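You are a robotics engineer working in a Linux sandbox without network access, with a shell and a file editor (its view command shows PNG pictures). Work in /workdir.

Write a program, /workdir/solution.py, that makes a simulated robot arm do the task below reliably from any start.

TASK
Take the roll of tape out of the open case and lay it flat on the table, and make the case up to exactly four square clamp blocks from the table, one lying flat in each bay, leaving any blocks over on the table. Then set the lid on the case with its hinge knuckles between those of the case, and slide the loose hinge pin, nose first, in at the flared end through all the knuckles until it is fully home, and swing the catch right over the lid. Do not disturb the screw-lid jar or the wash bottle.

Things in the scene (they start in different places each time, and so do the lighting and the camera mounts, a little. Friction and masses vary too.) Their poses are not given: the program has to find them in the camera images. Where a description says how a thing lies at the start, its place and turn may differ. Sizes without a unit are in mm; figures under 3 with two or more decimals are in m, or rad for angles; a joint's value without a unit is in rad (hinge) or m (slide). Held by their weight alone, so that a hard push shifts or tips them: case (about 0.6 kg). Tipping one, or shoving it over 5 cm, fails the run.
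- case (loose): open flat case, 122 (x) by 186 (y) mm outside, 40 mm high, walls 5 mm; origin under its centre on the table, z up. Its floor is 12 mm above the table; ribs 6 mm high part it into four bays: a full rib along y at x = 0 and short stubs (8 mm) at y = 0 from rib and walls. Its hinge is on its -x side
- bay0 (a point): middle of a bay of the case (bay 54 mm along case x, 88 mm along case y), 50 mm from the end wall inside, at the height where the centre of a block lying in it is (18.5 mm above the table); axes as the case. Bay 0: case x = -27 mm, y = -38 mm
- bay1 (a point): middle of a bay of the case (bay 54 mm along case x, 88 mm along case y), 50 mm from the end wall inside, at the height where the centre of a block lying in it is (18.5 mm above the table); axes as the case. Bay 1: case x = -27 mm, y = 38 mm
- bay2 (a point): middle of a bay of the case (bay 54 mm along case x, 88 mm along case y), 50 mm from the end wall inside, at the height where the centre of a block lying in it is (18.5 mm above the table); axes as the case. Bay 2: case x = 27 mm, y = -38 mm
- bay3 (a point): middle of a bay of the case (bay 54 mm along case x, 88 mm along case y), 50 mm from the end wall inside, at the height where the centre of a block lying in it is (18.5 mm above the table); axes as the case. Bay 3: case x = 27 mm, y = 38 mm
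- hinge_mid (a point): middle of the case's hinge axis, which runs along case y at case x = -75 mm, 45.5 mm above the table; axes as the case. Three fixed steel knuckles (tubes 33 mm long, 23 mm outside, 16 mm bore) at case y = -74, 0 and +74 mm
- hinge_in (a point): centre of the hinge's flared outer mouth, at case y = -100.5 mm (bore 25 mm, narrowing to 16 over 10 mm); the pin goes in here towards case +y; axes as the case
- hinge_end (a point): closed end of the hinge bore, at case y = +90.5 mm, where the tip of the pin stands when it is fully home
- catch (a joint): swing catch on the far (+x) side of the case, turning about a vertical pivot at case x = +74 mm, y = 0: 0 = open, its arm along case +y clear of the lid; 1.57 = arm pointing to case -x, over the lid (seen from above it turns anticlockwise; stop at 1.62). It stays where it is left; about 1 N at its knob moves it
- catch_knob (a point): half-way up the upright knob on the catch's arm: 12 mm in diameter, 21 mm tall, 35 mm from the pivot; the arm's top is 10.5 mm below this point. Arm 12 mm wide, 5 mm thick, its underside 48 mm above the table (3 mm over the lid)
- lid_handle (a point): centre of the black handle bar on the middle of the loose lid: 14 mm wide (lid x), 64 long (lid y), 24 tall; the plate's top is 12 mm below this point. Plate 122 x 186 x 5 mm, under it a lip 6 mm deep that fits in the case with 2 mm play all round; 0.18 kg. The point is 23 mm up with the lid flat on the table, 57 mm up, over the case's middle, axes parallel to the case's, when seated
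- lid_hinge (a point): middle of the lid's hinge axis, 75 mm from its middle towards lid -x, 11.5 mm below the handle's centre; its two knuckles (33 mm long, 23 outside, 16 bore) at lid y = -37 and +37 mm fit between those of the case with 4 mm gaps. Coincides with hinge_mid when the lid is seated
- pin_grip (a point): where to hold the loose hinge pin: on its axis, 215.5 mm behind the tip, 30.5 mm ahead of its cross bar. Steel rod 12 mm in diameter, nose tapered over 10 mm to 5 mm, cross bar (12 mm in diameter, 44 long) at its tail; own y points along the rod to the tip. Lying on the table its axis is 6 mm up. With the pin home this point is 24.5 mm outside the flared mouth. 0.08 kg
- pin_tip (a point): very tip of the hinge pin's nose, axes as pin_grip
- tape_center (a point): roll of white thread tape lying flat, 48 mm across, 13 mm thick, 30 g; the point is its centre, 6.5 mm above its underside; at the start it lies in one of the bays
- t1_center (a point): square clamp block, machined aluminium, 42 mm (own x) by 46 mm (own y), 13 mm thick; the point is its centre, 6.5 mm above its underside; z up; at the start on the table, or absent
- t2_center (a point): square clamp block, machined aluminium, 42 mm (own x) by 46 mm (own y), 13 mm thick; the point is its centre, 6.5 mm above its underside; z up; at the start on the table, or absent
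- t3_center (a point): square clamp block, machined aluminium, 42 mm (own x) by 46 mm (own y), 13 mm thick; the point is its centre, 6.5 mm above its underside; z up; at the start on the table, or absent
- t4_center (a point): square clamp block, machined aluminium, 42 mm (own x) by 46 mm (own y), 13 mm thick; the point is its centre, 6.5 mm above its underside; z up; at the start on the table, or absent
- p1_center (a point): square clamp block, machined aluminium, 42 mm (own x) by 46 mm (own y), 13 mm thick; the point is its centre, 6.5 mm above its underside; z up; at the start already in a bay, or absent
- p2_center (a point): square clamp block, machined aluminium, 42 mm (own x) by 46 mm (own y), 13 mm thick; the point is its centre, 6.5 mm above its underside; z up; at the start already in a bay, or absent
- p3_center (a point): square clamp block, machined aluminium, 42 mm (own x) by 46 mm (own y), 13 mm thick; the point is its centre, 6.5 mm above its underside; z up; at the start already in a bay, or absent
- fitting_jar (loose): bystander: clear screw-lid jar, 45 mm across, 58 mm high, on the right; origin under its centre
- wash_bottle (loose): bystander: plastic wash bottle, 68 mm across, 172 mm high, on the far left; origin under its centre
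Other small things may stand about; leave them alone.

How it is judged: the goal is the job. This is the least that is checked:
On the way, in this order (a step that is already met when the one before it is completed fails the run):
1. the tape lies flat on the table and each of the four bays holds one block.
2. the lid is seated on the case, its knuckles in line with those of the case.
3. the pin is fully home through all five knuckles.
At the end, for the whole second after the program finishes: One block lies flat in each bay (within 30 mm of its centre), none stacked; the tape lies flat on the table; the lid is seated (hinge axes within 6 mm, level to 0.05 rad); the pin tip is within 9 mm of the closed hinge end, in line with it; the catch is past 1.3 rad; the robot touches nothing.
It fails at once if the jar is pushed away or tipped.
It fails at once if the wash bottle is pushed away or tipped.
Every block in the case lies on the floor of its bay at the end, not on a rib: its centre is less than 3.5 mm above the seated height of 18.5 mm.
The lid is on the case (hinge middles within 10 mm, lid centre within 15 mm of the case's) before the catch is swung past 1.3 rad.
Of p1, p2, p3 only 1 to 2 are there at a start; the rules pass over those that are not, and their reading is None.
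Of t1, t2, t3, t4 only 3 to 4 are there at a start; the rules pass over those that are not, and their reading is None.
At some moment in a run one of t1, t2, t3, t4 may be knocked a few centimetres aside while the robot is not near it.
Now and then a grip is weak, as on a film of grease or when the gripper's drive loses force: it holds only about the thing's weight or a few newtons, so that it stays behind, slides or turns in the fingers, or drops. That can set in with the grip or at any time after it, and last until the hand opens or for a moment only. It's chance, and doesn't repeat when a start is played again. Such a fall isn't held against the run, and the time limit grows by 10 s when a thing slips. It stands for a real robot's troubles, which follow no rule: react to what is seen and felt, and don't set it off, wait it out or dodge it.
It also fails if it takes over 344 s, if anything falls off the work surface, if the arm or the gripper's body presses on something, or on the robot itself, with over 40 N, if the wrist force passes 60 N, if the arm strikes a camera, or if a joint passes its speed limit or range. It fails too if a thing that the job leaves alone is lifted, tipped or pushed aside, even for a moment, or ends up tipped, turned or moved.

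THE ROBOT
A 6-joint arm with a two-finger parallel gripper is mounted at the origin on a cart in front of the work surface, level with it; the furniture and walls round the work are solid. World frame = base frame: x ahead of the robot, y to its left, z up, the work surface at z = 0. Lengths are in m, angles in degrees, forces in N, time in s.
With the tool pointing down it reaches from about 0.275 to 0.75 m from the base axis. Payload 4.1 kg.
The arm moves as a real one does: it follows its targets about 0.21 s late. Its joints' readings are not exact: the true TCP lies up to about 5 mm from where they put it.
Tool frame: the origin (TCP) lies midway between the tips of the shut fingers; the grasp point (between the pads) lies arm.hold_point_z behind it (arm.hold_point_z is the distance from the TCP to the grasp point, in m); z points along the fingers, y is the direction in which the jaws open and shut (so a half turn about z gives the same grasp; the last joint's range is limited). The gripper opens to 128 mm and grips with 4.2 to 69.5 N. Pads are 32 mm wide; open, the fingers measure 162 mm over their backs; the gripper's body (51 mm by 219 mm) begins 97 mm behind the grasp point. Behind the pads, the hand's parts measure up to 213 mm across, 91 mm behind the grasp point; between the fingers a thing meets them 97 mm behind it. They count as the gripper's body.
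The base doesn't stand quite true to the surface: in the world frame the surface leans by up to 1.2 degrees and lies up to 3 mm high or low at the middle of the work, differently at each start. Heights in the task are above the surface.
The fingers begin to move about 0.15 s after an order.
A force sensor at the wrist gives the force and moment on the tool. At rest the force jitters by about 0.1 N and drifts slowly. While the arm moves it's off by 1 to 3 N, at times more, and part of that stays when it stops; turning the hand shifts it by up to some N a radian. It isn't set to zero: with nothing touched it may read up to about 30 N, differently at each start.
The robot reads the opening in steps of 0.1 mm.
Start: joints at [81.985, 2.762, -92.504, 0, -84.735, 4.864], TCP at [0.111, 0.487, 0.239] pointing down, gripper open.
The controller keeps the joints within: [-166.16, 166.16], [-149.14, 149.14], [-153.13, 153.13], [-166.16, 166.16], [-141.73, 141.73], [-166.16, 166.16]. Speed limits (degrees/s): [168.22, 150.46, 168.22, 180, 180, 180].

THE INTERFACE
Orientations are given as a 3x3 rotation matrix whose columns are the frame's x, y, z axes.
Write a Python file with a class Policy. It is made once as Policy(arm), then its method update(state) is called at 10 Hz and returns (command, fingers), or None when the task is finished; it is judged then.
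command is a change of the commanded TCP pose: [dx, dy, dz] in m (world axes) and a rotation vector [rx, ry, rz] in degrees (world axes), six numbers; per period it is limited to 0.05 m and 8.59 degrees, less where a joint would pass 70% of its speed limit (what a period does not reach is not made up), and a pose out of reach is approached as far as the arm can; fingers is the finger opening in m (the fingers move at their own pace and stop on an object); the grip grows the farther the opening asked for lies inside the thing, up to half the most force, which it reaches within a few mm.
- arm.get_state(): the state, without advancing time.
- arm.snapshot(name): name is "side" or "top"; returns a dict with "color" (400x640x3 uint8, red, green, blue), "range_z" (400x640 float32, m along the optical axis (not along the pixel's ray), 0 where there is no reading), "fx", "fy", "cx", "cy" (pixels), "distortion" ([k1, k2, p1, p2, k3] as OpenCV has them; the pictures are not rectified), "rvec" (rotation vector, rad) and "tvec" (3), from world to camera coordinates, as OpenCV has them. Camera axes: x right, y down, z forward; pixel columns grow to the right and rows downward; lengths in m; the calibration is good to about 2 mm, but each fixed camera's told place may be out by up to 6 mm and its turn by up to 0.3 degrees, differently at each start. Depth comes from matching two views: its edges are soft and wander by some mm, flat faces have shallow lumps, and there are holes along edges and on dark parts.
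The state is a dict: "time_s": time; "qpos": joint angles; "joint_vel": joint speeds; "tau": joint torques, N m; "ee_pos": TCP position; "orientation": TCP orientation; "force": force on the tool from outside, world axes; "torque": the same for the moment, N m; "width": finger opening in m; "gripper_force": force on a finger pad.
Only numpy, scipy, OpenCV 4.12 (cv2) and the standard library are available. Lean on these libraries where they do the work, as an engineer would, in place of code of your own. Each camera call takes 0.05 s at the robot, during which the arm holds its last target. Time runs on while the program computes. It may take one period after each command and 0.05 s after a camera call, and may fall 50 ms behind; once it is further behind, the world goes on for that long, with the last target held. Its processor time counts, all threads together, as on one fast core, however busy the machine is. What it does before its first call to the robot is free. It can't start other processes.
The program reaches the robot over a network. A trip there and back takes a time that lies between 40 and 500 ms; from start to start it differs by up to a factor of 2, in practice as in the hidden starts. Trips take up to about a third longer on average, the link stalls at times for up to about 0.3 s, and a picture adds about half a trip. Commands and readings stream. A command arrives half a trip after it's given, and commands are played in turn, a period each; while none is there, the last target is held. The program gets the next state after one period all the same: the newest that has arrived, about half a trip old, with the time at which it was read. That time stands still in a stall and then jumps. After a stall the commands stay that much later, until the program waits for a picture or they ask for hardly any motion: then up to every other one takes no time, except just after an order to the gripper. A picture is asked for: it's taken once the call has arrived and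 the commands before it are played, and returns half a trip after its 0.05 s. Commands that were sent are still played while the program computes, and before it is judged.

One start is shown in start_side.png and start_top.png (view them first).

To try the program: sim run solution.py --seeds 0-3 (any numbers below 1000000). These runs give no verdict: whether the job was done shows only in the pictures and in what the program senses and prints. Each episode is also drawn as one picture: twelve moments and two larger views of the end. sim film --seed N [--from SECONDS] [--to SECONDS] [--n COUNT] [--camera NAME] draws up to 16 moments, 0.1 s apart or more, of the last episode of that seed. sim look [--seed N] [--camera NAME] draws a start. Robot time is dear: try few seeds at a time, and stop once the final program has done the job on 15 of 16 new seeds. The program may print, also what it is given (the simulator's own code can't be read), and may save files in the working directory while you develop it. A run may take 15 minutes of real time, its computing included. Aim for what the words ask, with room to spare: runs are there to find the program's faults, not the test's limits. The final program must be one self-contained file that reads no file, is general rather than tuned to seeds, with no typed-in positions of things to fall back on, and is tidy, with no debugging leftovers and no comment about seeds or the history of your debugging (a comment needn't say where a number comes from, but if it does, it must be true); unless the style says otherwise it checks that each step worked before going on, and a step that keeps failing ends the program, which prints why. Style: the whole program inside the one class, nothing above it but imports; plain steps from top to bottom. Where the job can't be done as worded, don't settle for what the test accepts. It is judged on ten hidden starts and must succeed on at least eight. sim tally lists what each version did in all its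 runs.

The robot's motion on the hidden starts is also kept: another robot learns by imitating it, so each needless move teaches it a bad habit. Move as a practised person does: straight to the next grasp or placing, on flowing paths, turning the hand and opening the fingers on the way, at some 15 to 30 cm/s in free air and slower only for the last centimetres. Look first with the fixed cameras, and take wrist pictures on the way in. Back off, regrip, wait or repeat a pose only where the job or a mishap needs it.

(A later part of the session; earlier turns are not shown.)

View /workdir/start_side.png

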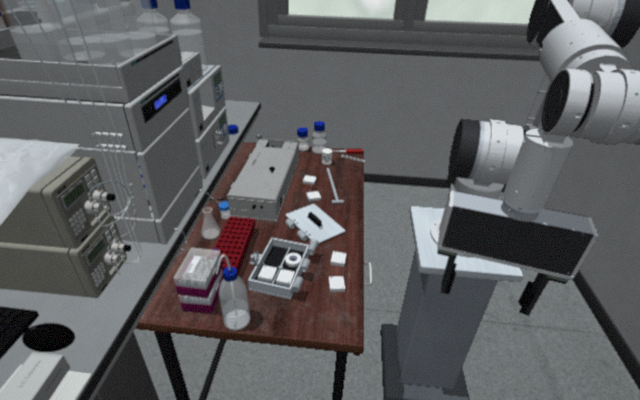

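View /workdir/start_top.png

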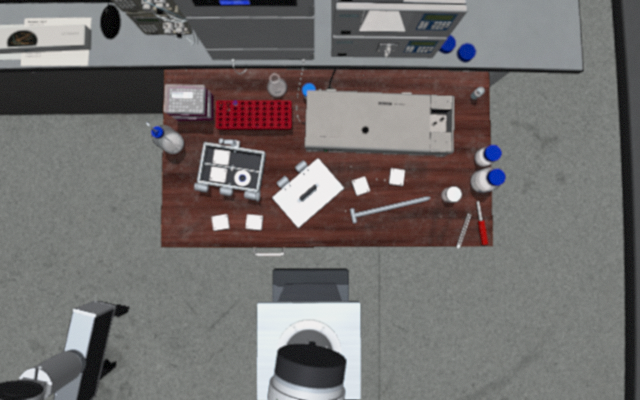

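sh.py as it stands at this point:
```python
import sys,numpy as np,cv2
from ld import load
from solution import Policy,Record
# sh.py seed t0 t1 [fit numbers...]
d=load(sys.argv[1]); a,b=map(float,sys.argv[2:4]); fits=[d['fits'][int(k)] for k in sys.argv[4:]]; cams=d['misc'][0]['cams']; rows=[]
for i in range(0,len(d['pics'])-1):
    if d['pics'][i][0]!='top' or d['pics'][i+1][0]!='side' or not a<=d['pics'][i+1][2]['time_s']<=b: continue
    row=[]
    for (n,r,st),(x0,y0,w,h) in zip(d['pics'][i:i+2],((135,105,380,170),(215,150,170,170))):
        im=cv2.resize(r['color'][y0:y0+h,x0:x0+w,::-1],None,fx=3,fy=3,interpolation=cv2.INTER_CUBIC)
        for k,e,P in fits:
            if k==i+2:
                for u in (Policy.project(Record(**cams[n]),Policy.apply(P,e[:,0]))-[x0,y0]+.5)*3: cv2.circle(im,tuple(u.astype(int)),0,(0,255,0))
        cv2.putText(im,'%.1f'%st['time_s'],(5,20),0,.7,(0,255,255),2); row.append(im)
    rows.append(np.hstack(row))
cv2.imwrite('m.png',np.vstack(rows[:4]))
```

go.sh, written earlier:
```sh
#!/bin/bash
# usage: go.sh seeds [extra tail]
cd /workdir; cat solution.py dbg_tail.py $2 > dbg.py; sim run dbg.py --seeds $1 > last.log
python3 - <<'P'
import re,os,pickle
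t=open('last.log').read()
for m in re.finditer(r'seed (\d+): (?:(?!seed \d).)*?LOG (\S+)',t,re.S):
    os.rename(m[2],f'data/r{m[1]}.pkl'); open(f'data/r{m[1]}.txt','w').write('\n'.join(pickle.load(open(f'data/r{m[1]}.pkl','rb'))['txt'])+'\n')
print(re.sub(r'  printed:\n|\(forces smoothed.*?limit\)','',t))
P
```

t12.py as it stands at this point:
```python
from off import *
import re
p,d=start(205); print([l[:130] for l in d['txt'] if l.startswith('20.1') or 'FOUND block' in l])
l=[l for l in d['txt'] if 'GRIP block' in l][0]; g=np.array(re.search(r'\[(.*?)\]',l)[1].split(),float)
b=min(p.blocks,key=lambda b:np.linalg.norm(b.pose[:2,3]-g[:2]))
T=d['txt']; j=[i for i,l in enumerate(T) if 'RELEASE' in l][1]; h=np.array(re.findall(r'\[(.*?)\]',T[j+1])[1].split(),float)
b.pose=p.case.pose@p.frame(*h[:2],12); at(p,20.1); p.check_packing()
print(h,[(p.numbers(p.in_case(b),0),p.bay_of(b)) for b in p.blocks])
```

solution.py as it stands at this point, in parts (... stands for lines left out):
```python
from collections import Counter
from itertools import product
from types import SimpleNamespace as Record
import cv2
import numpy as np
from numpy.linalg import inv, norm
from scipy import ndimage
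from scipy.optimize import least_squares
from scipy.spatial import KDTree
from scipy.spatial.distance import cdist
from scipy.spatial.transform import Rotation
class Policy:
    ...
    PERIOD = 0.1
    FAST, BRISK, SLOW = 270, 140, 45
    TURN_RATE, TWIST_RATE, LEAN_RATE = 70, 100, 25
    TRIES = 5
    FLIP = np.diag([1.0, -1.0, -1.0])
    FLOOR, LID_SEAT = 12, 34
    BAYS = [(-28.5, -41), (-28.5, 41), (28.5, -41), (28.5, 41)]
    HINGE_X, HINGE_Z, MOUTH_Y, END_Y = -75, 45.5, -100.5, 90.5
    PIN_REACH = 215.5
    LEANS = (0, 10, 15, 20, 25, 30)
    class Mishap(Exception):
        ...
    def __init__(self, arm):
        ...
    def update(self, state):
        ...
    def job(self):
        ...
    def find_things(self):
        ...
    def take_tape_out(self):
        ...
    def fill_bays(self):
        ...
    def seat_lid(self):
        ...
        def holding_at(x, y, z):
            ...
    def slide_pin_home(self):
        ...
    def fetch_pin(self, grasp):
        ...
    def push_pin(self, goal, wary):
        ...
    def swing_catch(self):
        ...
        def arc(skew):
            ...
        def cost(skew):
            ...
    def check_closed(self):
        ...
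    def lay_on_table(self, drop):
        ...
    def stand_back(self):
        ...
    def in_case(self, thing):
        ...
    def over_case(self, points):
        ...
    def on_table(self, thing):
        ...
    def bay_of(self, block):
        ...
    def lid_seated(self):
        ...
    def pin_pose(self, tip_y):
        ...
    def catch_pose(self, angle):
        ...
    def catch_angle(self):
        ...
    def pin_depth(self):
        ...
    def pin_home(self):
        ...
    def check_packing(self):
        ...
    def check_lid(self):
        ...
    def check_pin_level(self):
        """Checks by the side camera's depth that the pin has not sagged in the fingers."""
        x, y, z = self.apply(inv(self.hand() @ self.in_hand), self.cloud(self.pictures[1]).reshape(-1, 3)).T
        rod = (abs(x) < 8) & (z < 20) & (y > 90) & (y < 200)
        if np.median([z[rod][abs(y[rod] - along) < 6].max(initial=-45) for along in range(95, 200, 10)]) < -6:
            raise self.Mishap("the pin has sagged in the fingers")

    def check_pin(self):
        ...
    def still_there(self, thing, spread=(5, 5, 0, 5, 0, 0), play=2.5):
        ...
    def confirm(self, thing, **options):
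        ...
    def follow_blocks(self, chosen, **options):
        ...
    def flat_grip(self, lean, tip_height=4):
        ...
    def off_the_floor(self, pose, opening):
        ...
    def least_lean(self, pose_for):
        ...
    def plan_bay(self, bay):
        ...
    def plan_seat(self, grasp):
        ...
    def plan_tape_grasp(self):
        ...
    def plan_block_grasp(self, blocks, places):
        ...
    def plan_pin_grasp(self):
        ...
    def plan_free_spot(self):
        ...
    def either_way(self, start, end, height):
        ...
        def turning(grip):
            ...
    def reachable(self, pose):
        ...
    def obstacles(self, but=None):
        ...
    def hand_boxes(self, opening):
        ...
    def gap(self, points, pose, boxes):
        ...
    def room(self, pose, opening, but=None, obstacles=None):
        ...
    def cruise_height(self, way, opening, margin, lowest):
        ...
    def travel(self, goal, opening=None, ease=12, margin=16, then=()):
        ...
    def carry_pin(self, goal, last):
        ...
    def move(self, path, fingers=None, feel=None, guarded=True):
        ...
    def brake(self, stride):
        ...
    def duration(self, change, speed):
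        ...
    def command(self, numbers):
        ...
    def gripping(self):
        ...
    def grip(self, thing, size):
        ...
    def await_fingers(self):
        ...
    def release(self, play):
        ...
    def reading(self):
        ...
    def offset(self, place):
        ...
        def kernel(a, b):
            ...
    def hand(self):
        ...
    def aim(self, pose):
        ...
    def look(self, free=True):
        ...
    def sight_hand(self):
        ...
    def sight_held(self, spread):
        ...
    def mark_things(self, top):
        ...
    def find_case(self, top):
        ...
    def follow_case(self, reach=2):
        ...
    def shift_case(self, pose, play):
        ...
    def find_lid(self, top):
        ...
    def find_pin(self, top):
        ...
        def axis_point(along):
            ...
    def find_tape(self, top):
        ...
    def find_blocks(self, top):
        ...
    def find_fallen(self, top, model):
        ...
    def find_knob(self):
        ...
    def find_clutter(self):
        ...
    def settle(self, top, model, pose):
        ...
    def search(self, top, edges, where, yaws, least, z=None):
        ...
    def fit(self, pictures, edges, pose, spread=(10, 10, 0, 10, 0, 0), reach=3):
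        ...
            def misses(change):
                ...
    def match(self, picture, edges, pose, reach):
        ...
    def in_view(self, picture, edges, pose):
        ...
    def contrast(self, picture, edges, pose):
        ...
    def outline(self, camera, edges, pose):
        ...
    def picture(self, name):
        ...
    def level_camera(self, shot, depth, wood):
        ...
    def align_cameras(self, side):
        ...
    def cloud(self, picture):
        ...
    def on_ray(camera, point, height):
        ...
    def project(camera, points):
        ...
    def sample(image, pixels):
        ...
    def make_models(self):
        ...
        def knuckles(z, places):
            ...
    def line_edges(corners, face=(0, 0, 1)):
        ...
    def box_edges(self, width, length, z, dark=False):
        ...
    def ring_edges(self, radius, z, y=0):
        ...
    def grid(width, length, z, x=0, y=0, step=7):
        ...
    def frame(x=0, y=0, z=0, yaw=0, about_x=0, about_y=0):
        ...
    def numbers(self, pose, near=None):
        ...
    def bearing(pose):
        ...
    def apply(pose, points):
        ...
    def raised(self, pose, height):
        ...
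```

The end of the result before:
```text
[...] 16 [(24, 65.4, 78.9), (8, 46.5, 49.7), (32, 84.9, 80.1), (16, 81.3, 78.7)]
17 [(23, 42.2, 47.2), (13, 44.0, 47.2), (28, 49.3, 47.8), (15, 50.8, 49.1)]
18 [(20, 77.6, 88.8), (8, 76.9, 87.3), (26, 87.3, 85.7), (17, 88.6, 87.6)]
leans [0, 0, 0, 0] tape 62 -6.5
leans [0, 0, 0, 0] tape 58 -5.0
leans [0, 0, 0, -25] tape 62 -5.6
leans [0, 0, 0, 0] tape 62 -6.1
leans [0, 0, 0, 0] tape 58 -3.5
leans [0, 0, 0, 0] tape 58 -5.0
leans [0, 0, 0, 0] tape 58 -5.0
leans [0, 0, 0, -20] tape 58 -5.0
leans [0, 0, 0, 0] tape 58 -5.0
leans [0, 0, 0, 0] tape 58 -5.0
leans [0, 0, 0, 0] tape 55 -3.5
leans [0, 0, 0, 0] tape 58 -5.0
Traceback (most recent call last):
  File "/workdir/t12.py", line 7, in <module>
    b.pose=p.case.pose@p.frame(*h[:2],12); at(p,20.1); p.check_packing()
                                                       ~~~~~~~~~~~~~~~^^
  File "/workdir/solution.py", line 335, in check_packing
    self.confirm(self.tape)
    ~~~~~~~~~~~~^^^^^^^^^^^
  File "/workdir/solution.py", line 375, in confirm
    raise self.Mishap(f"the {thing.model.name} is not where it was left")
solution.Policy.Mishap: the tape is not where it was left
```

```bash
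cd /workdir && sed -i 's/at(p,20.1); p.check/at(p,20.1); p.tape.pose=p.case.pose@p.frame(-155,63); print([(p.fit([q],b.model.edges,b.pose,(5,5,0,5,0,0),2).support,p.fit([q],p.case.model.edges,p.case.pose,(5,5,0,5,0,0),2).support) for q in p.pictures]); p.check/' t12.py && python3 t12.py | tail -2; grep -o "\(sight_hand\|still_there [a-z]*\|follow_case\|sight_held\|check_pin\).*sup [0-9.]*" data/r205.txt | sed 's/ d .*sup//' | tr '\n' ';'; python3 sh.py 205 19 24.5 19; python3 -c "
import cv2,numpy as np
m=cv2.imread('m.png');cv2.imwrite('m.png',cv2.resize(np.hstack([m[80:380,230:580],m[180:480,1190:1490]]),None,fx=2.4,fy=2.4))"
```

View /workdir/m.png

```text
[(0.9473684210526315, 0.9201388888888888), (0.7105263157894737, 0.5526315789473685)]
[-28.8  41.1  17.2  -0.2  -0.    0. ] [(array([-28.4,  42.6,  12. ,   0.9,   0. ,   0. ]), (-28.5, 41)), (array([  19.6, -422.4,    0. ,   15.1,    0. ,    0. ]), None), (array([ -51.9, -371. ,    0. ,   68.9,    0. ,    0. ]), None), (array([-25.6, -39.9,  12. ,   0.8,   0. ,   0. ]), (-28.5, -41))]
sight_hand  0.89;sight_hand  0.91;sight_hand  0.95;sight_hand  1.0;still_there block 1.0;still_there block 0.95;still_there block 0.97;sight_hand  0.94;follow_case  0.72;still_there tape 0.85;still_there block 0.82;sight_hand  0.91;still_there block 0.15;still_there block 0.87;sight_hand  0.89;follow_case  0.74;still_there tape 0.9;still_there block 0.51;sight_hand  0.89;still_there block 0.79;still_there block 0.88;sight_hand  0.9;follow_case  0.73;still_there tape 0.92;still_there block 0.8;still_there block 0.78;sight_hand  0.88;still_there block 0.87;sight_hand  0.78;follow_case  0.74;still_there tape 0.91;still_there block 0.95;still_there block 0.84;still_there block 0.72;sight_hand  0.94;still_there lid 0.96;sight_hand  0.8;follow_case  0.69;still_there tape 0.91;still_there block 0.91;still_there block 0.92;still_there block 0.77;still_there block 0.75;sight_hand  0.87;sight_held  0.92;sight_hand  0.87;still_there pin 0.96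;sight_hand  0.84;follow_case  0.91;still_there lid 0.92;sight_hand  0.84;sight_hand  0.89;sight_held  0.99;sight_hand  0.89;follow_case  0.88;check_pin  0.88;sight_hand  0.92;sight_hand  0.88;sight_hand  0.79;follow_case  0.86;check_pin  1.0;still_there lid 0.87;
```

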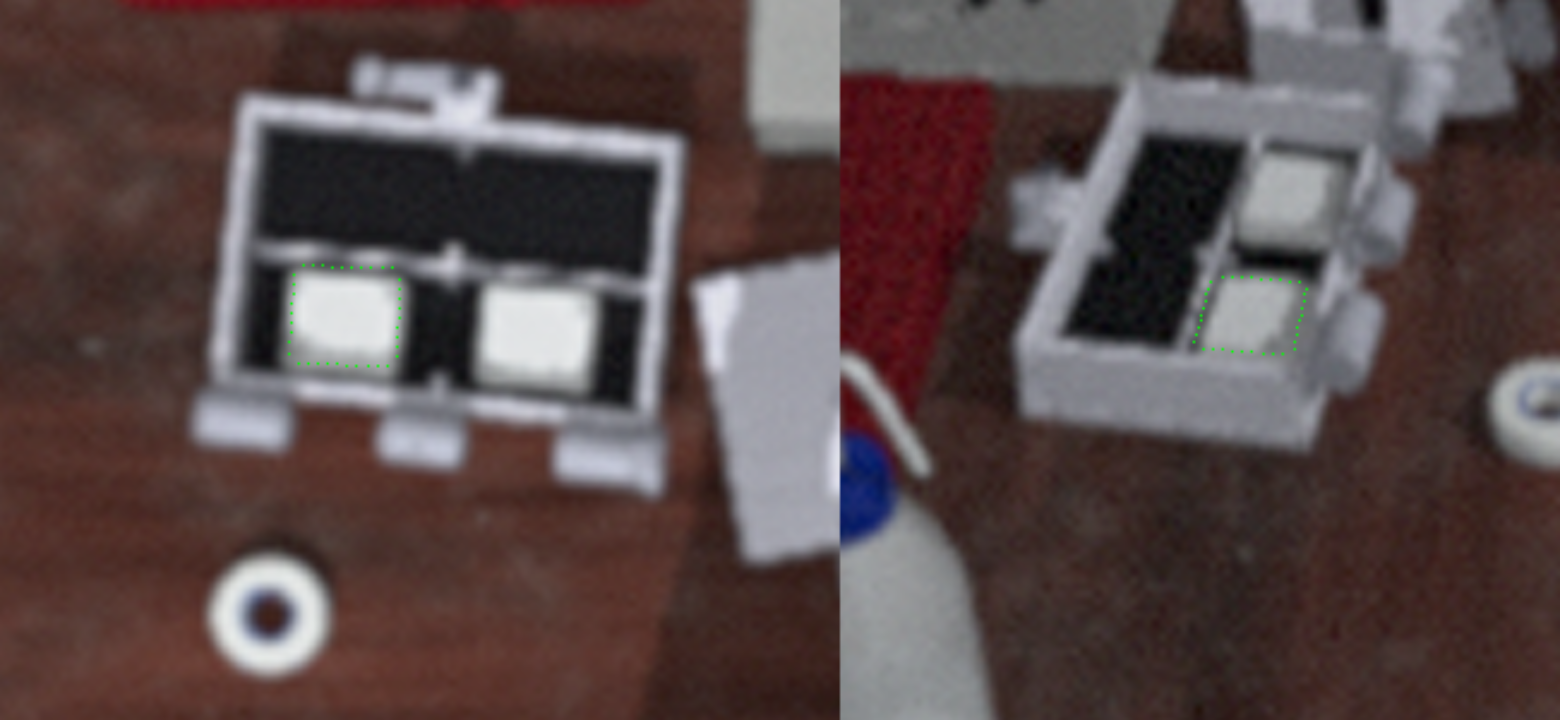

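```bash
cd /workdir && sed -i 's/range(95, 200, 10)\]) < -6/range(95, 200, 10)]) < -5/' solution.py && awk 'length>120{print FNR": "length}' solution.py; sed -n 14,290p solution.py; sim run solution.py --seeds 300-303 | sed 's/(forces.*limit)//'
```

```text

class Policy:
    """Swaps the tape for clamp blocks, then lids, pins and latches the case.

    Lengths are in mm and angles in degrees, in a frame that lies on the table. Poses are 4x4
    matrices. The hand's frame is the tool's turned over: origin between the fingertips, z up
    the fingers, y along the jaws. Things, and the hand itself, are located by fitting their
    edges to the pictures; seeing the hand ties the arm's readings to what the cameras see.
    """

    PERIOD = 0.1
    FAST, BRISK, SLOW = 270, 140, 45
    TURN_RATE, TWIST_RATE, LEAN_RATE = 70, 100, 25
    TRIES = 5
    FLIP = np.diag([1.0, -1.0, -1.0])

    FLOOR, LID_SEAT = 12, 34
    BAYS = [(-28.5, -41), (-28.5, 41), (28.5, -41), (28.5, 41)]
    HINGE_X, HINGE_Z, MOUTH_Y, END_Y = -75, 45.5, -100.5, 90.5
    PIN_REACH = 215.5
    LEANS = (0, 10, 15, 20, 25, 30)

    class Mishap(Exception):
        """A step did not work out."""

    def __init__(self, arm):
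        self.arm = arm
        self.cameras = {}
        self.make_models()
        self.case = self.catch = self.lid = self.pin = self.tape = self.held = None
        self.blocks = []
        self.clutter = np.empty((0, 3))
        self.packed = False
        self.sightings = []
        self.opening = 128
        self.state = self.pictures = self.table = self.sent = self.rest_force = None
        self.in_hand = self.eased_grip = self.short_by = self.load = None
        self.commands = self.job()

    def update(self, state):
        self.state = state
        return next(self.commands, None)

    # ---------------------------------------------------------------- the job

    def job(self):
        """Runs the steps in turn. After a mishap it looks afresh; steps skip what is done."""
        steps = [self.find_things, self.take_tape_out, self.fill_bays, self.seat_lid,
                 self.slide_pin_home, self.swing_catch, self.check_closed]
        failures = Counter()
        while True:
            try:
                for step in steps:
                    yield from step() or ()
                print("Done: the case is packed, lidded, pinned and latched.")
                return
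            except self.Mishap as why:
                failures[step] += 1
                print(f"{step.__name__}: {why}")
                yield from self.stand_back()
                if failures[step] == self.TRIES:
                    print(f"Giving up: {step.__name__} failed {self.TRIES} times.")
                    return

    def find_things(self):
        """With the arm out of the way, finds everything on the table."""
        self.pictures = top, side = self.picture("top"), self.picture("side")
        self.mark_things(top)
        self.lid = self.find_lid(top)
        self.find_case(top)
        self.pin = self.find_pin(top)
        count, tape = len(self.blocks), self.tape
        self.tape, self.blocks = self.find_tape(top), self.find_blocks(top)
        if self.packed:
            self.tape = self.tape or tape
        else:
            self.tape = self.tape or self.find_fallen(top, self.tape_model)
            if not self.tape:
                raise self.Mishap("the tape is not to be seen")
            if len(self.blocks) < count:
                self.blocks += filter(None, [self.find_fallen(top, self.block_model)])
        if self.sightings:
            return

        self.align_cameras(side)
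        self.clutter = self.find_clutter()
        self.table = self.frame(*np.mean([self.numbers(c.table, 0) for c in self.cameras.values()], axis=0))
        self.sent, self.rest_force = self.numbers(self.reading()), self.state["force"]
        self.sight_hand()
        if not self.sightings:
            raise self.Mishap("the hand is not to be seen")

    def take_tape_out(self):
        if self.packed or self.on_table(self.tape):
            return
        grasp = self.plan_tape_grasp()
        above = self.raised(grasp.pose, max(30, 62 - grasp.pose[2, 3]))
        yield from self.travel(above, grasp.opening, ease=6)
        self.look()
        yield from self.move([(self.raised(grasp.pose, 28), 50), (self.raised(grasp.pose, 10), 80),
                              (grasp.pose, self.SLOW)])
        yield from self.grip(self.tape, 46)
        yield from self.lay_on_table(drop=1.5)

    def fill_bays(self):
        while not self.packed:
            strays = [b for b in self.blocks if not self.bay_of(b) and not self.on_table(b)]
            if strays:
                block = max(strays, key=lambda b: b.pose[2, 3])
                grasp = self.plan_block_grasp([block], [(block.pose, self.flat_grip(0, z)) for z in (7, 9.5)])
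                yield from self.travel(grasp.pose, grasp.opening, ease=20)
                yield from self.grip(block, 44)
                yield from self.lay_on_table(drop=5)
                raise self.Mishap("a block lay astray and has been put back on the table")

            empty = [bay for bay in self.BAYS if bay not in map(self.bay_of, self.blocks)]
            if not empty:
                return
            self.follow_blocks(self.on_table)
            grasp = self.plan_block_grasp(filter(self.on_table, self.blocks), [self.plan_bay(bay) for bay in empty])
            yield from self.travel(grasp.pose, grasp.opening)
            yield from self.grip(grasp.thing, 44)
            self.follow_case()
            self.check_packing()
            yield from self.travel(self.plan_seat(grasp))
            yield from self.release(4)
            grasp.thing.pose[2, 3] = self.FLOOR

    def seat_lid(self):
        if self.lid_seated():
            return
        if self.on_table(self.lid):
            self.confirm(self.lid)
        case_unsure = norm(self.in_case(self.lid)[:2, 3]) < 100
        yield from self.travel(self.either_way(self.lid.pose, self.case.pose, 17), 40)
        yield from self.grip(self.lid, 14)
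        if not case_unsure:
            self.follow_case()
        if not self.packed:
            self.check_packing()
            self.packed = True

        def holding_at(x, y, z):
            return self.case.pose @ self.frame(x, y, z) @ inv(self.in_hand)

        # A catch that stands a little way in is eased aside by the edge of the lid.
        # The lid is then checked a little off centre, where its end stands out from the rim.
        nudge = 4 if self.catch_angle() > 5 else 0
        for x, y in ((0, 0), (0, 0), (-1, 1.3), (-1, -1.3), (1.3, 0)):
            if case_unsure:
                yield from self.move([(self.raised(self.hand(), 15), self.SLOW), (holding_at(0, 0, 150), self.BRISK)])
                self.look()
                self.follow_case(reach=10)
            yield from self.travel(holding_at(-1.5 * nudge, -7, 65), ease=0, margin=24,
                                   then=[(holding_at(nudge, -7, 61), 30)])
            self.look()
            self.sight_held(spread=(1, 0.7, 2, 1, 0.2, 0.05))
            seated = holding_at(x, y, self.LID_SEAT + 0.7)
            yield from self.move([(self.raised(seated, 21), 30), (self.raised(seated, 8), 40), (seated, 20)],
                                 feel=(8, 8, 3.5))
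            if self.short_by < 2.8:
                yield from self.release(16)
                self.lid.pose = self.raised(self.case.pose, self.LID_SEAT)
                if nudge:
                    self.catch.pose = self.catch_pose(5)
                return
            case_unsure, self.opening = True, self.opening - 4
        raise self.Mishap("the lid does not go down into the case")

    def slide_pin_home(self):
        """A pin that had to be taken farther along its rod is taken again for the last of the way."""
        while not self.pin_home():
            self.follow_blocks(self.on_table)
            if self.on_table(self.pin):
                self.confirm(self.pin, spread=(5, 5, 0, 5, 0, 0), play=1)
            grasp = self.plan_pin_grasp()
            in_hinge = self.pin_depth() is not None
            if in_hinge:
                yield from self.travel(grasp.pose, grasp.opening, ease=6)
                yield from self.grip(self.pin, 12)
            else:
                yield from self.fetch_pin(grasp)
            went_in = yield from self.push_pin(self.END_Y - grasp.along, wary=in_hinge)
            yield from self.release(12)
            if not went_in:
                raise self.Mishap("the pin jams")
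            if not grasp.along:
                self.check_pin()

    def fetch_pin(self, grasp):
        """Picks the pin up and holds it level in front of the flared mouth."""
        yield from self.travel(self.raised(grasp.pose, 22), grasp.opening, ease=6)
        self.look()
        self.check_lid()
        yield from self.move([(grasp.pose, self.SLOW)])
        yield from self.grip(self.pin, 12)
        yield from self.carry_pin(self.pin_pose(self.MOUTH_Y - 24) @ inv(self.in_hand),
                                  self.pin_pose(self.MOUTH_Y - 14) @ inv(self.in_hand))
        self.look()
        self.sight_held(spread=(0.5, 0.5, 0, 0.5, 0, 0))
        self.check_pin_level()

    def push_pin(self, goal, wary):
        """Pushes the held pin until its tip is at goal along the case's y. False if it jams.

        The case slides at a few newtons, so the push is slow until the nose is in the lid's knuckle.
        When wary, the pin goes in only a short way before the case is checked again.
        """
        for _ in range(6):
            tip_y = self.apply(inv(self.case.pose) @ self.hand() @ self.in_hand, (0, self.PIN_REACH, 0))[1]
            start, end = (tip_y - 4, min(tip_y + 14, goal)) if wary else (tip_y, goal)
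            stages = [(start, 35), (self.MOUTH_Y + 55, 35), (goal - 8, 60), (goal, 25)]
            yield from self.move([(self.pin_pose(np.clip(y, start, end)) @ inv(self.in_hand), speed)
                                  for y, speed in stages], feel=(8, 8 if wary else 1.5, 8))
            if end - self.short_by > goal - 3:
                return True
            before, wary = self.case.pose, self.short_by > 0
            self.in_hand = self.in_hand @ self.frame(z=-np.clip(self.load[2] / 5, -2, 2))
            self.look()
            self.follow_case(reach=12)
            if norm(self.case.pose[:2, 3] - before[:2, 3]) > 5:
                break
        return False

    def swing_catch(self):
        """Takes the knob and turns the hand with it about the pivot, so the case is not dragged."""
        def arc(skew):
            return [self.catch_pose(angle) @ self.frame(0, 35, 59, skew)
                    for angle in np.linspace(self.catch_angle(), 90, 10)]

        def cost(skew):
            room = min(self.gap(self.clutter, pose, [self.body]) for pose in arc(skew)[::2])
            return abs(self.numbers(arc(skew)[0])[3] - self.sent[3]) + 30 * max(0, 20 - room)

        if self.catch_angle() > 80:
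            return
        start, *swing = arc(min((0, 15, 30, 45, 60), key=cost))
        yield from self.travel(start, 26)
        yield from self.grip(self.catch, 12)
        yield from self.move([(pose, 35) for pose in swing], (0, self.eased_grip), feel=(20, 20, 20))
        yield from self.release(10)
        clear = self.frame(*self.case.pose[:3, :3] @ (-30, 0, 80)) @ self.hand()
        yield from self.move([(self.raised(self.hand(), 30), 100), (clear, self.BRISK)])

    def check_closed(self):
        self.look()
        self.check_pin()
        self.confirm(self.lid)
        self.find_knob()
        if self.catch_angle() <= 80:
            raise self.Mishap("the catch is not over the lid")

    def lay_on_table(self, drop):
        thing = self.held
        yield from self.travel(self.raised(self.plan_free_spot(), drop))
        yield from self.release(12)
        thing.pose[2, 3] = 0

    def stand_back(self):
        """Puts down whatever is still held and clears the top camera's view of the table."""
        if not self.sightings:
            return
        if self.held and not self.short_by:
            here, thing = self.hand(), self.hand() @ self.in_hand
            floor = self.FLOOR * self.over_case(thing[:3, 3])
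            drop = max(0, min(thing[2, 3] - self.held.model.rest, here[2, 3]) - floor - 6)
            while drop >= 2 and self.room(self.raised(here, -drop), self.opening, self.held) < 4:
                drop -= 2
            yield from self.move([(self.raised(here, -drop), 70)], (0, self.eased_grip), guarded=False)
        if self.held:
            yield from self.release(8)
        x, y, z, yaw = self.numbers(self.hand())[:4]
        top = max(z, 115)
        aside = self.frame(260, np.copysign(max(abs(y), 180), y), top, np.clip(yaw, -25, 25))
        yield from self.move([(self.raised(self.hand(), top - z), self.BRISK), (aside, self.FAST)], guarded=False)
        self.rest_force = self.state["force"]

seed 300: ran (40.53 s, 1.84 s of it while the program computed)
  peaks : {'wrist_N': 7.64, 'joint_speed': 0.29}
  printed:
    fill_bays: there is no block that the fingers can get at
    fill_bays: there is no block that the fingers can get at
    fill_bays: there is no block that the fingers can get at
    fill_bays: there is no block that the fingers can get at
    fill_bays: there is no block that the fingers can get at
    Giving up: fill_bays failed 5 times.
seed 301: ran (62.96 s, 0.6 s of it while the program computed)
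  peaks : {'wrist_N': 14.89, 'joint_speed': 0.47}
  printed:
    Done: the case is packed, lidded, pinned and latched.
seed 302: ran (69.1 s, 0.51 s of it while the program computed)
  peaks : {'wrist_N': 14.36, 'joint_speed': 0.43}
  printed:
    Done: the case is packed, lidded, pinned and latched.
seed 303: ran (74.34 s, 0.59 s of it while the program computed)
  peaks : {'wrist_N': 17.08, 'joint_speed': 0.47}
  printed:
    Done: the case is packed, lidded, pinned and latched.
seed 300 drawn, picture: /workdir/pics/film_66_300.png
seed 301 drawn, picture: /workdir/pics/film_66_301.png
seed 302 drawn, picture: /workdir/pics/film_66_302.png
seed 303 drawn, picture: /workdir/pics/film_66_303.png
4 run
```

View /workdir/pics/film_66_300.png

```bash
cd /workdir && ./go.sh 300; grep -v "sight_hand\|force" data/r300.txt | cut -c1-150 | head -70
```

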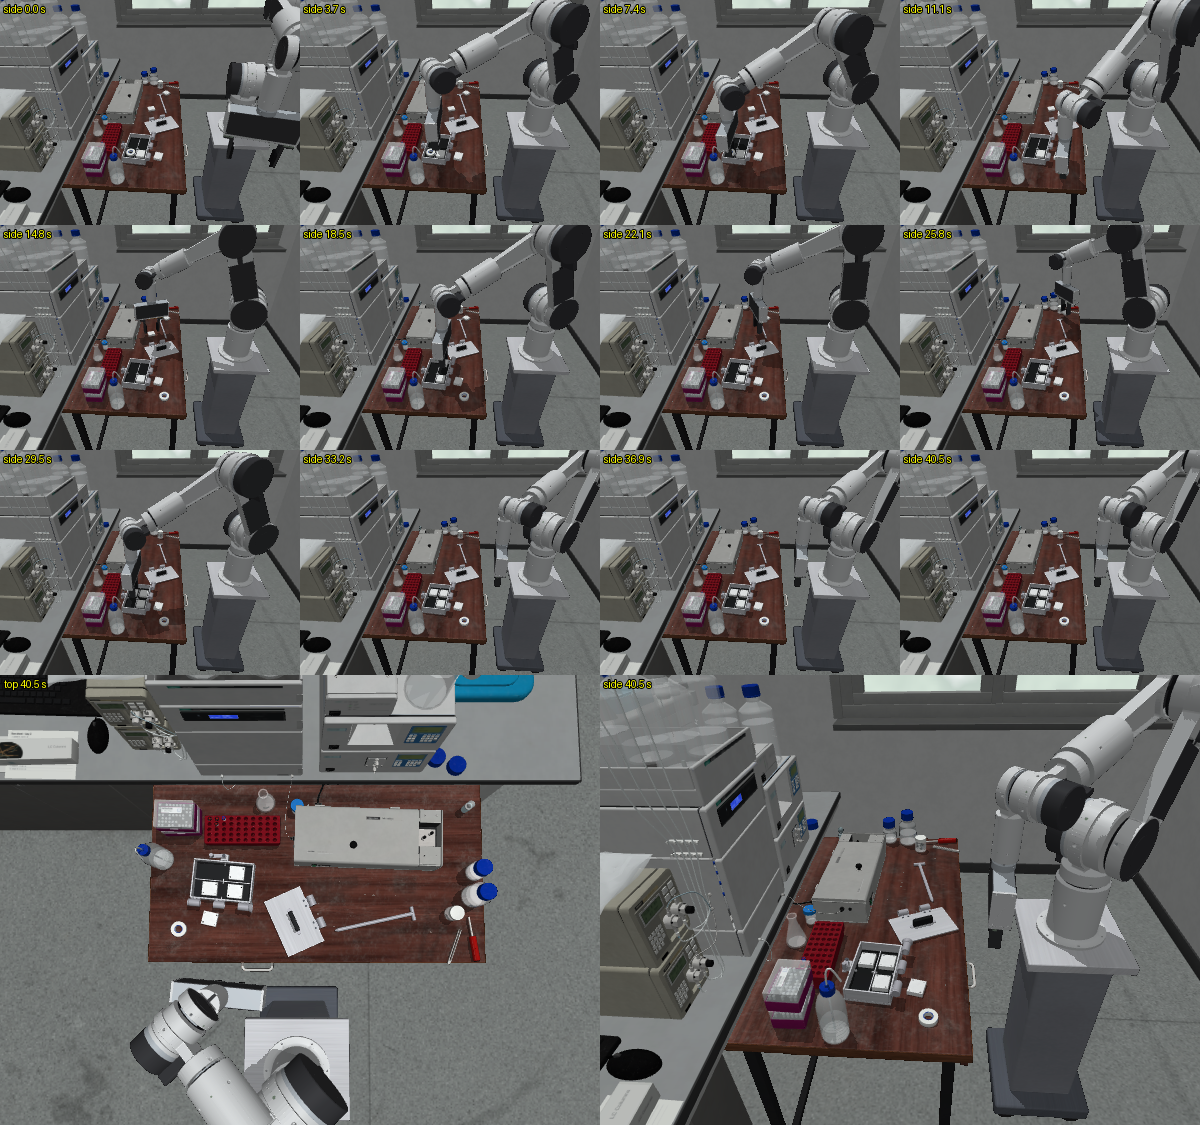

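```text
seed 300: ran (45.92 s, 2.05 s of it while the program computed)
  peaks : {'wrist_N': 9.25, 'joint_speed': 0.29}
    LOG data/run_0.009966.pkl
    fill_bays: the block slipped out of the fingers
      at 25.9417
    fill_bays: there is no block that the fingers can get at
      at 36.3167
    fill_bays: there is no block that the fingers can get at
      at 38.9167
    fill_bays: there is no block that the fingers can get at
      at 40.7
    fill_bays: there is no block that the fingers can get at
      at 42.5
    Giving up: fill_bays failed 5 times.
seed 300 drawn, picture: /workdir/pics/film_67_300.png
1 run

0.0  #0 align_cameras  d [-1.6 -0.3  0.  -0.   0.   0. ] incase [-1.6 -0.3  0.  -0.   0.   0. ] sup 0.97 shown 0.98 err 0.26 
0.0  #1 align_cameras  d [ 0.2 -1.5 -0.9  0.   0.2  0. ] incase [ 0.2 -1.5 -0.9  0.   0.2  0. ] sup 0.97 shown 0.98 err 0.19 
0.0 FOUND case [569.5 227.2   0.   -5.2   0.    0. ] [0. 0. 0. 0. 0. 0.]
0.0 FOUND lid [445.9   8.3   0.  114.    0.    0. ] [-103.4 -229.1    0.   119.2    0.     0. ]
0.0 FOUND pin [ 464.  -330.8    6.    12.3    0.     0. ] [ -54.7 -565.2    6.    17.5    0.     0. ]
0.0 FOUND tape [600.2 260.5  12.   -0.2   0.    0. ] [27.6 36.  12.   5.   0.   0. ]
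0.0 FOUND block [ 419.7 -383.4    0.    40.     0.     0. ] [ -94.  -621.6    0.    45.2    0.     0. ]
0.0 FOUND block [454.2 269.1   0.  168.4   0.    0. ] [-118.6   31.4    0.   173.6    0.     0. ]
0.0 FOUND block [ 520.4 -167.5    0.   108.5    0.     0. ] [ -13.2 -397.5    0.   113.7    0.     0. ]
0.0 FOUND block [546.4 268.1  12.   -4.6   0.    0. ] [-26.7  38.7  12.    0.6   0.    0. ]
6.8 GRIP tape [599.3 263.   15.3  -5.2   0.    0. ] catch 6.0
7.6  w 45.75 F 34.84 in_hand [-0.3  0.  -5.5  5.   0.   0. ] [-0.1 -0.5  5.5]
10.3 RELEASE [421.5 364.    5.1  -5.2   0.    0. ] w 46.1 F 23.49 short 0
11.2  #6 still_there block d [-0.  0.  0. -0.  0.  0.] incase [ -94.  -621.6    0.    45.2    0.     0. ] sup 1.0 shown 1.0 err 0.07 
11.2  #7 still_there block d [-0.   0.   0.  -0.2  0.   0. ] incase [-118.5   31.3    0.   173.5    0.     0. ] sup 1.0 shown 0.95 err 0.13 
11.2  #8 still_there block d [ 0.   0.1  0.  -0.2  0.   0. ] incase [ -13.3 -397.5    0.   113.5    0.     0. ] sup 1.0 shown 1.84 err 0.17 
15.1 GRIP block [ 519.2 -165.3    2.   -71.5    0.     0. ] catch 6.0
15.9  w 45.75 F 34.74 in_hand [  -0.5    0.    -4.5 -180.     0.     0. ] [-1.   0.9  7.4]
15.9  #10 follow_case  d [-0.1  0.   0.  -0.   0.   0. ] incase [-0.1  0.   0.  -0.   0.   0. ] sup 0.94 shown 2.0 err 0.21 
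15.9  #11 still_there tape d [-0.5  1.2  0.   0.   0.   0. ] incase [-158.9  122.9    0.     5.     0.    -0. ] sup 1.0 shown 2.0 err 0.16 
15.9  #12 still_there block d [-0.1 -0.7  0.   0.3  0.   0. ] incase [-26.8  38.   12.    0.9   0.    0. ] sup 1.0 shown 2.0 err 0.18 
18.9 RELEASE [537.1 191.4  15.9  -5.2   0.    0. ] w 45.86 F 14.34 short 0
19.8  #14 still_there block d [ 0.  -0.   0.   0.1  0.   0. ] incase [ -94.  -621.6    0.    45.3    0.     0. ] sup 1.0 shown 2.0 err 0.14 
19.8  #15 still_there block d [-0.   1.3  0.   0.2  0.   0. ] incase [-118.7   30.     0.   173.9    0.     0. ] sup 0.84 shown 1.18 err 0.18 
23.7 GRIP block [ 420.6 -380.4    1.4   40.     0.     0. ] catch 6.0
24.6  w 45.75 F 34.76 in_hand [ 1.6  0.  -4.6  0.   0.   0. ] [-0.3  0.4  5.7]
24.6  #17 follow_case  d [-0.1  0.   0.  -0.1  0.   0. ] incase [-0.1  0.   0.  -0.1  0.   0. ] sup 0.94 shown 2.0 err 0.23 
24.6  #18 still_there tape d [-0.4  1.2  0.   0.   0.   0. ] incase [-158.9  122.9    0.     5.     0.    -0. ] sup 1.0 shown 2.0 err 0.17 
24.6  #19 still_there block d [-0.2 -0.8  0.  -0.1  0.   0. ] incase [-28.2 -40.2  12.  179.9   0.    0. ] sup 1.0 shown 2.0 err 0.19 
24.6  #20 still_there block d [-0.  -0.1  0.  -0.1  0.   0. ] incase [-26.8  37.9  12.    0.8   0.    0. ] sup 1.0 shown 2.0 err 0.2 
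25.9 MISHAP the block slipped out of the fingers
27.5 FOUND case [569.4 227.2   0.   -5.2   0.    0. ] [ 0. -0.  0.  0.  0.  0.]
27.5 FOUND lid [445.9   8.3   0.  114.    0.    0. ] [-103.3 -229.1    0.   119.2    0.     0. ]
27.5 FOUND pin [ 464.  -330.7    6.    12.3    0.     0. ] [ -54.7 -565.1    6.    17.5    0.     0. ]
27.5 FOUND tape [422.  364.6   0.   -0.2   0.    0. ] [-159.1  123.6    0.     4.9    0.     0. ]
27.5 FOUND block [ 418.6 -383.5    0.    40.3    0.     0. ] [ -95.2 -621.8    0.    45.4    0.     0. ]
27.5 FOUND block [454.3 269.1   0.  168.5   0.    0. ] [-118.4   31.4    0.   173.6    0.     0. ]
27.5 FOUND block [546.4 268.2  12.   -4.5   0.    0. ] [-26.5  38.7  12.    0.6   0.    0. ]
27.5 FOUND block [538.  190.5  12.   -5.1   0.    0. ] [-28.  -39.4  12.    0.1   0.    0. ]
27.5  #21 still_there block d [ 0.1  0.1  0.  -0.   0.   0. ] incase [ -95.2 -621.7    0.    45.4    0.     0. ] sup 1.0 shown 2.0 err 0.15 
27.5  #22 still_there block d [-0.1  0.7  0.  -0.1  0.   0. ] incase [-118.3   30.7    0.   173.5    0.     0. ] sup 1.0 shown 2.0 err 0.17 
30.7 GRIP block [ 421.8 -380.7    0.8   40.3    0.     0. ] catch 6.0
31.6  w 45.75 F 34.71 in_hand [ 1.   0.  -3.2  0.   0.   0. ] [0.1 0.8 9.3]
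31.6  #24 follow_case  d [ 0.   0.   0.  -0.1  0.   0. ] incase [ 0.   0.   0.  -0.1  0.   0. ] sup 0.94 shown 2.0 err 0.23 
31.6  #25 still_there tape d [ 0.3 -0.7  0.   0.   0.   0. ] incase [-158.7  122.9    0.     4.9    0.     0. ] sup 1.0 shown 2.0 err 0.17 
31.6  #26 still_there block d [-0.1 -0.9  0.   0.1  0.   0. ] incase [-26.6  37.8  12.    0.8   0.    0. ] sup 1.0 shown 2.0 err 0.19 
31.6  #27 still_there block d [-0.1 -0.8  0.  -0.1  0.   0. ] incase [-28.1 -40.2  12.   -0.1   0.    0. ] sup 1.0 shown 2.0 err 0.19 
35.5 RELEASE [592.  186.7  14.8  -5.2   0.    0. ] w 45.86 F 15.35 short 0
36.3  #29 still_there block d [-0.1  1.6  0.  -0.1  0.   0. ] incase [-118.5   29.8    0.   173.5    0.     0. ] sup 0.89 shown 1.0 err 0.26 
36.3 MISHAP there is no block that the fingers can get at
38.9 FOUND case [569.4 227.2   0.   -5.1   0.    0. ] [0. 0. 0. 0. 0. 0.]
38.9 FOUND lid [445.9   8.3   0.  114.    0.    0. ] [-103.5 -229.     0.   119.2    0.     0. ]
38.9 FOUND pin [ 464.  -330.8    6.    12.3    0.     0. ] [ -55.1 -565.1    6.    17.4    0.     0. ]
38.9 FOUND tape [422.  364.6   0.   -0.2   0.    0. ] [-159.1  123.7    0.     4.9    0.     0. ]
38.9 FOUND block [454.2 269.1   0.  168.4   0.    0. ] [-118.5   31.5    0.   173.6    0.     0. ]
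38.9 FOUND block [593.3 185.4  12.   -5.8   0.    0. ] [ 27.6 -39.5  12.   -0.7   0.    0. ]
38.9 FOUND block [546.4 268.2  12.   -4.6   0.    0. ] [-26.6  38.8  12.    0.5   0.    0. ]
38.9 FOUND block [538.  190.4  12.   -5.1   0.    0. ] [-28.  -39.4  12.    0.1   0.    0. ]
38.9  #30 still_there block d [-0.2  0.7  0.  -0.1  0.   0. ] incase [-118.4   30.8    0.   173.4    0.     0. ] sup 1.0 shown 2.0 err 0.18 
38.9 MISHAP there is no block that the fingers can get at
40.7 FOUND case [569.4 227.2   0.   -5.1   0.    0. ] [0. 0. 0. 0. 0. 0.]
40.7 FOUND lid [445.9   8.3   0.  114.    0.    0. ] [-103.4 -229.     0.   119.2    0.     0. ]
40.7 FOUND pin [ 464.  -330.7    6.    12.3    0.     0. ] [ -55.  -565.1    6.    17.5    0.     0. ]
40.7 FOUND tape [422.  364.6   0.   -0.2   0.    0. ] [-159.1  123.7    0.     4.9    0.     0. ]
40.7 FOUND block [454.2 269.1   0.  168.4   0.    0. ] [-118.4   31.5    0.   173.6    0.     0. ]
40.7 FOUND block [593.3 185.4  12.   -5.9   0.    0. ] [ 27.6 -39.5  12.   -0.8   0.    0. ]
40.7 FOUND block [546.4 268.1  12.   -4.5   0.    0. ] [-26.6  38.7  12.    0.6   0.    0. ]
40.7 FOUND block [538.  190.5  12.   -5.1   0.    0. ] [-28.  -39.4  12.   -0.    0.    0. ]
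40.7  #31 still_there block d [-0.1  0.7  0.  -0.   0.   0. ] incase [-118.4   30.7    0.   173.6    0.     0. ] sup 1.0 shown 2.0 err 0.18 
40.7 MISHAP there is no block that the fingers can get at
```

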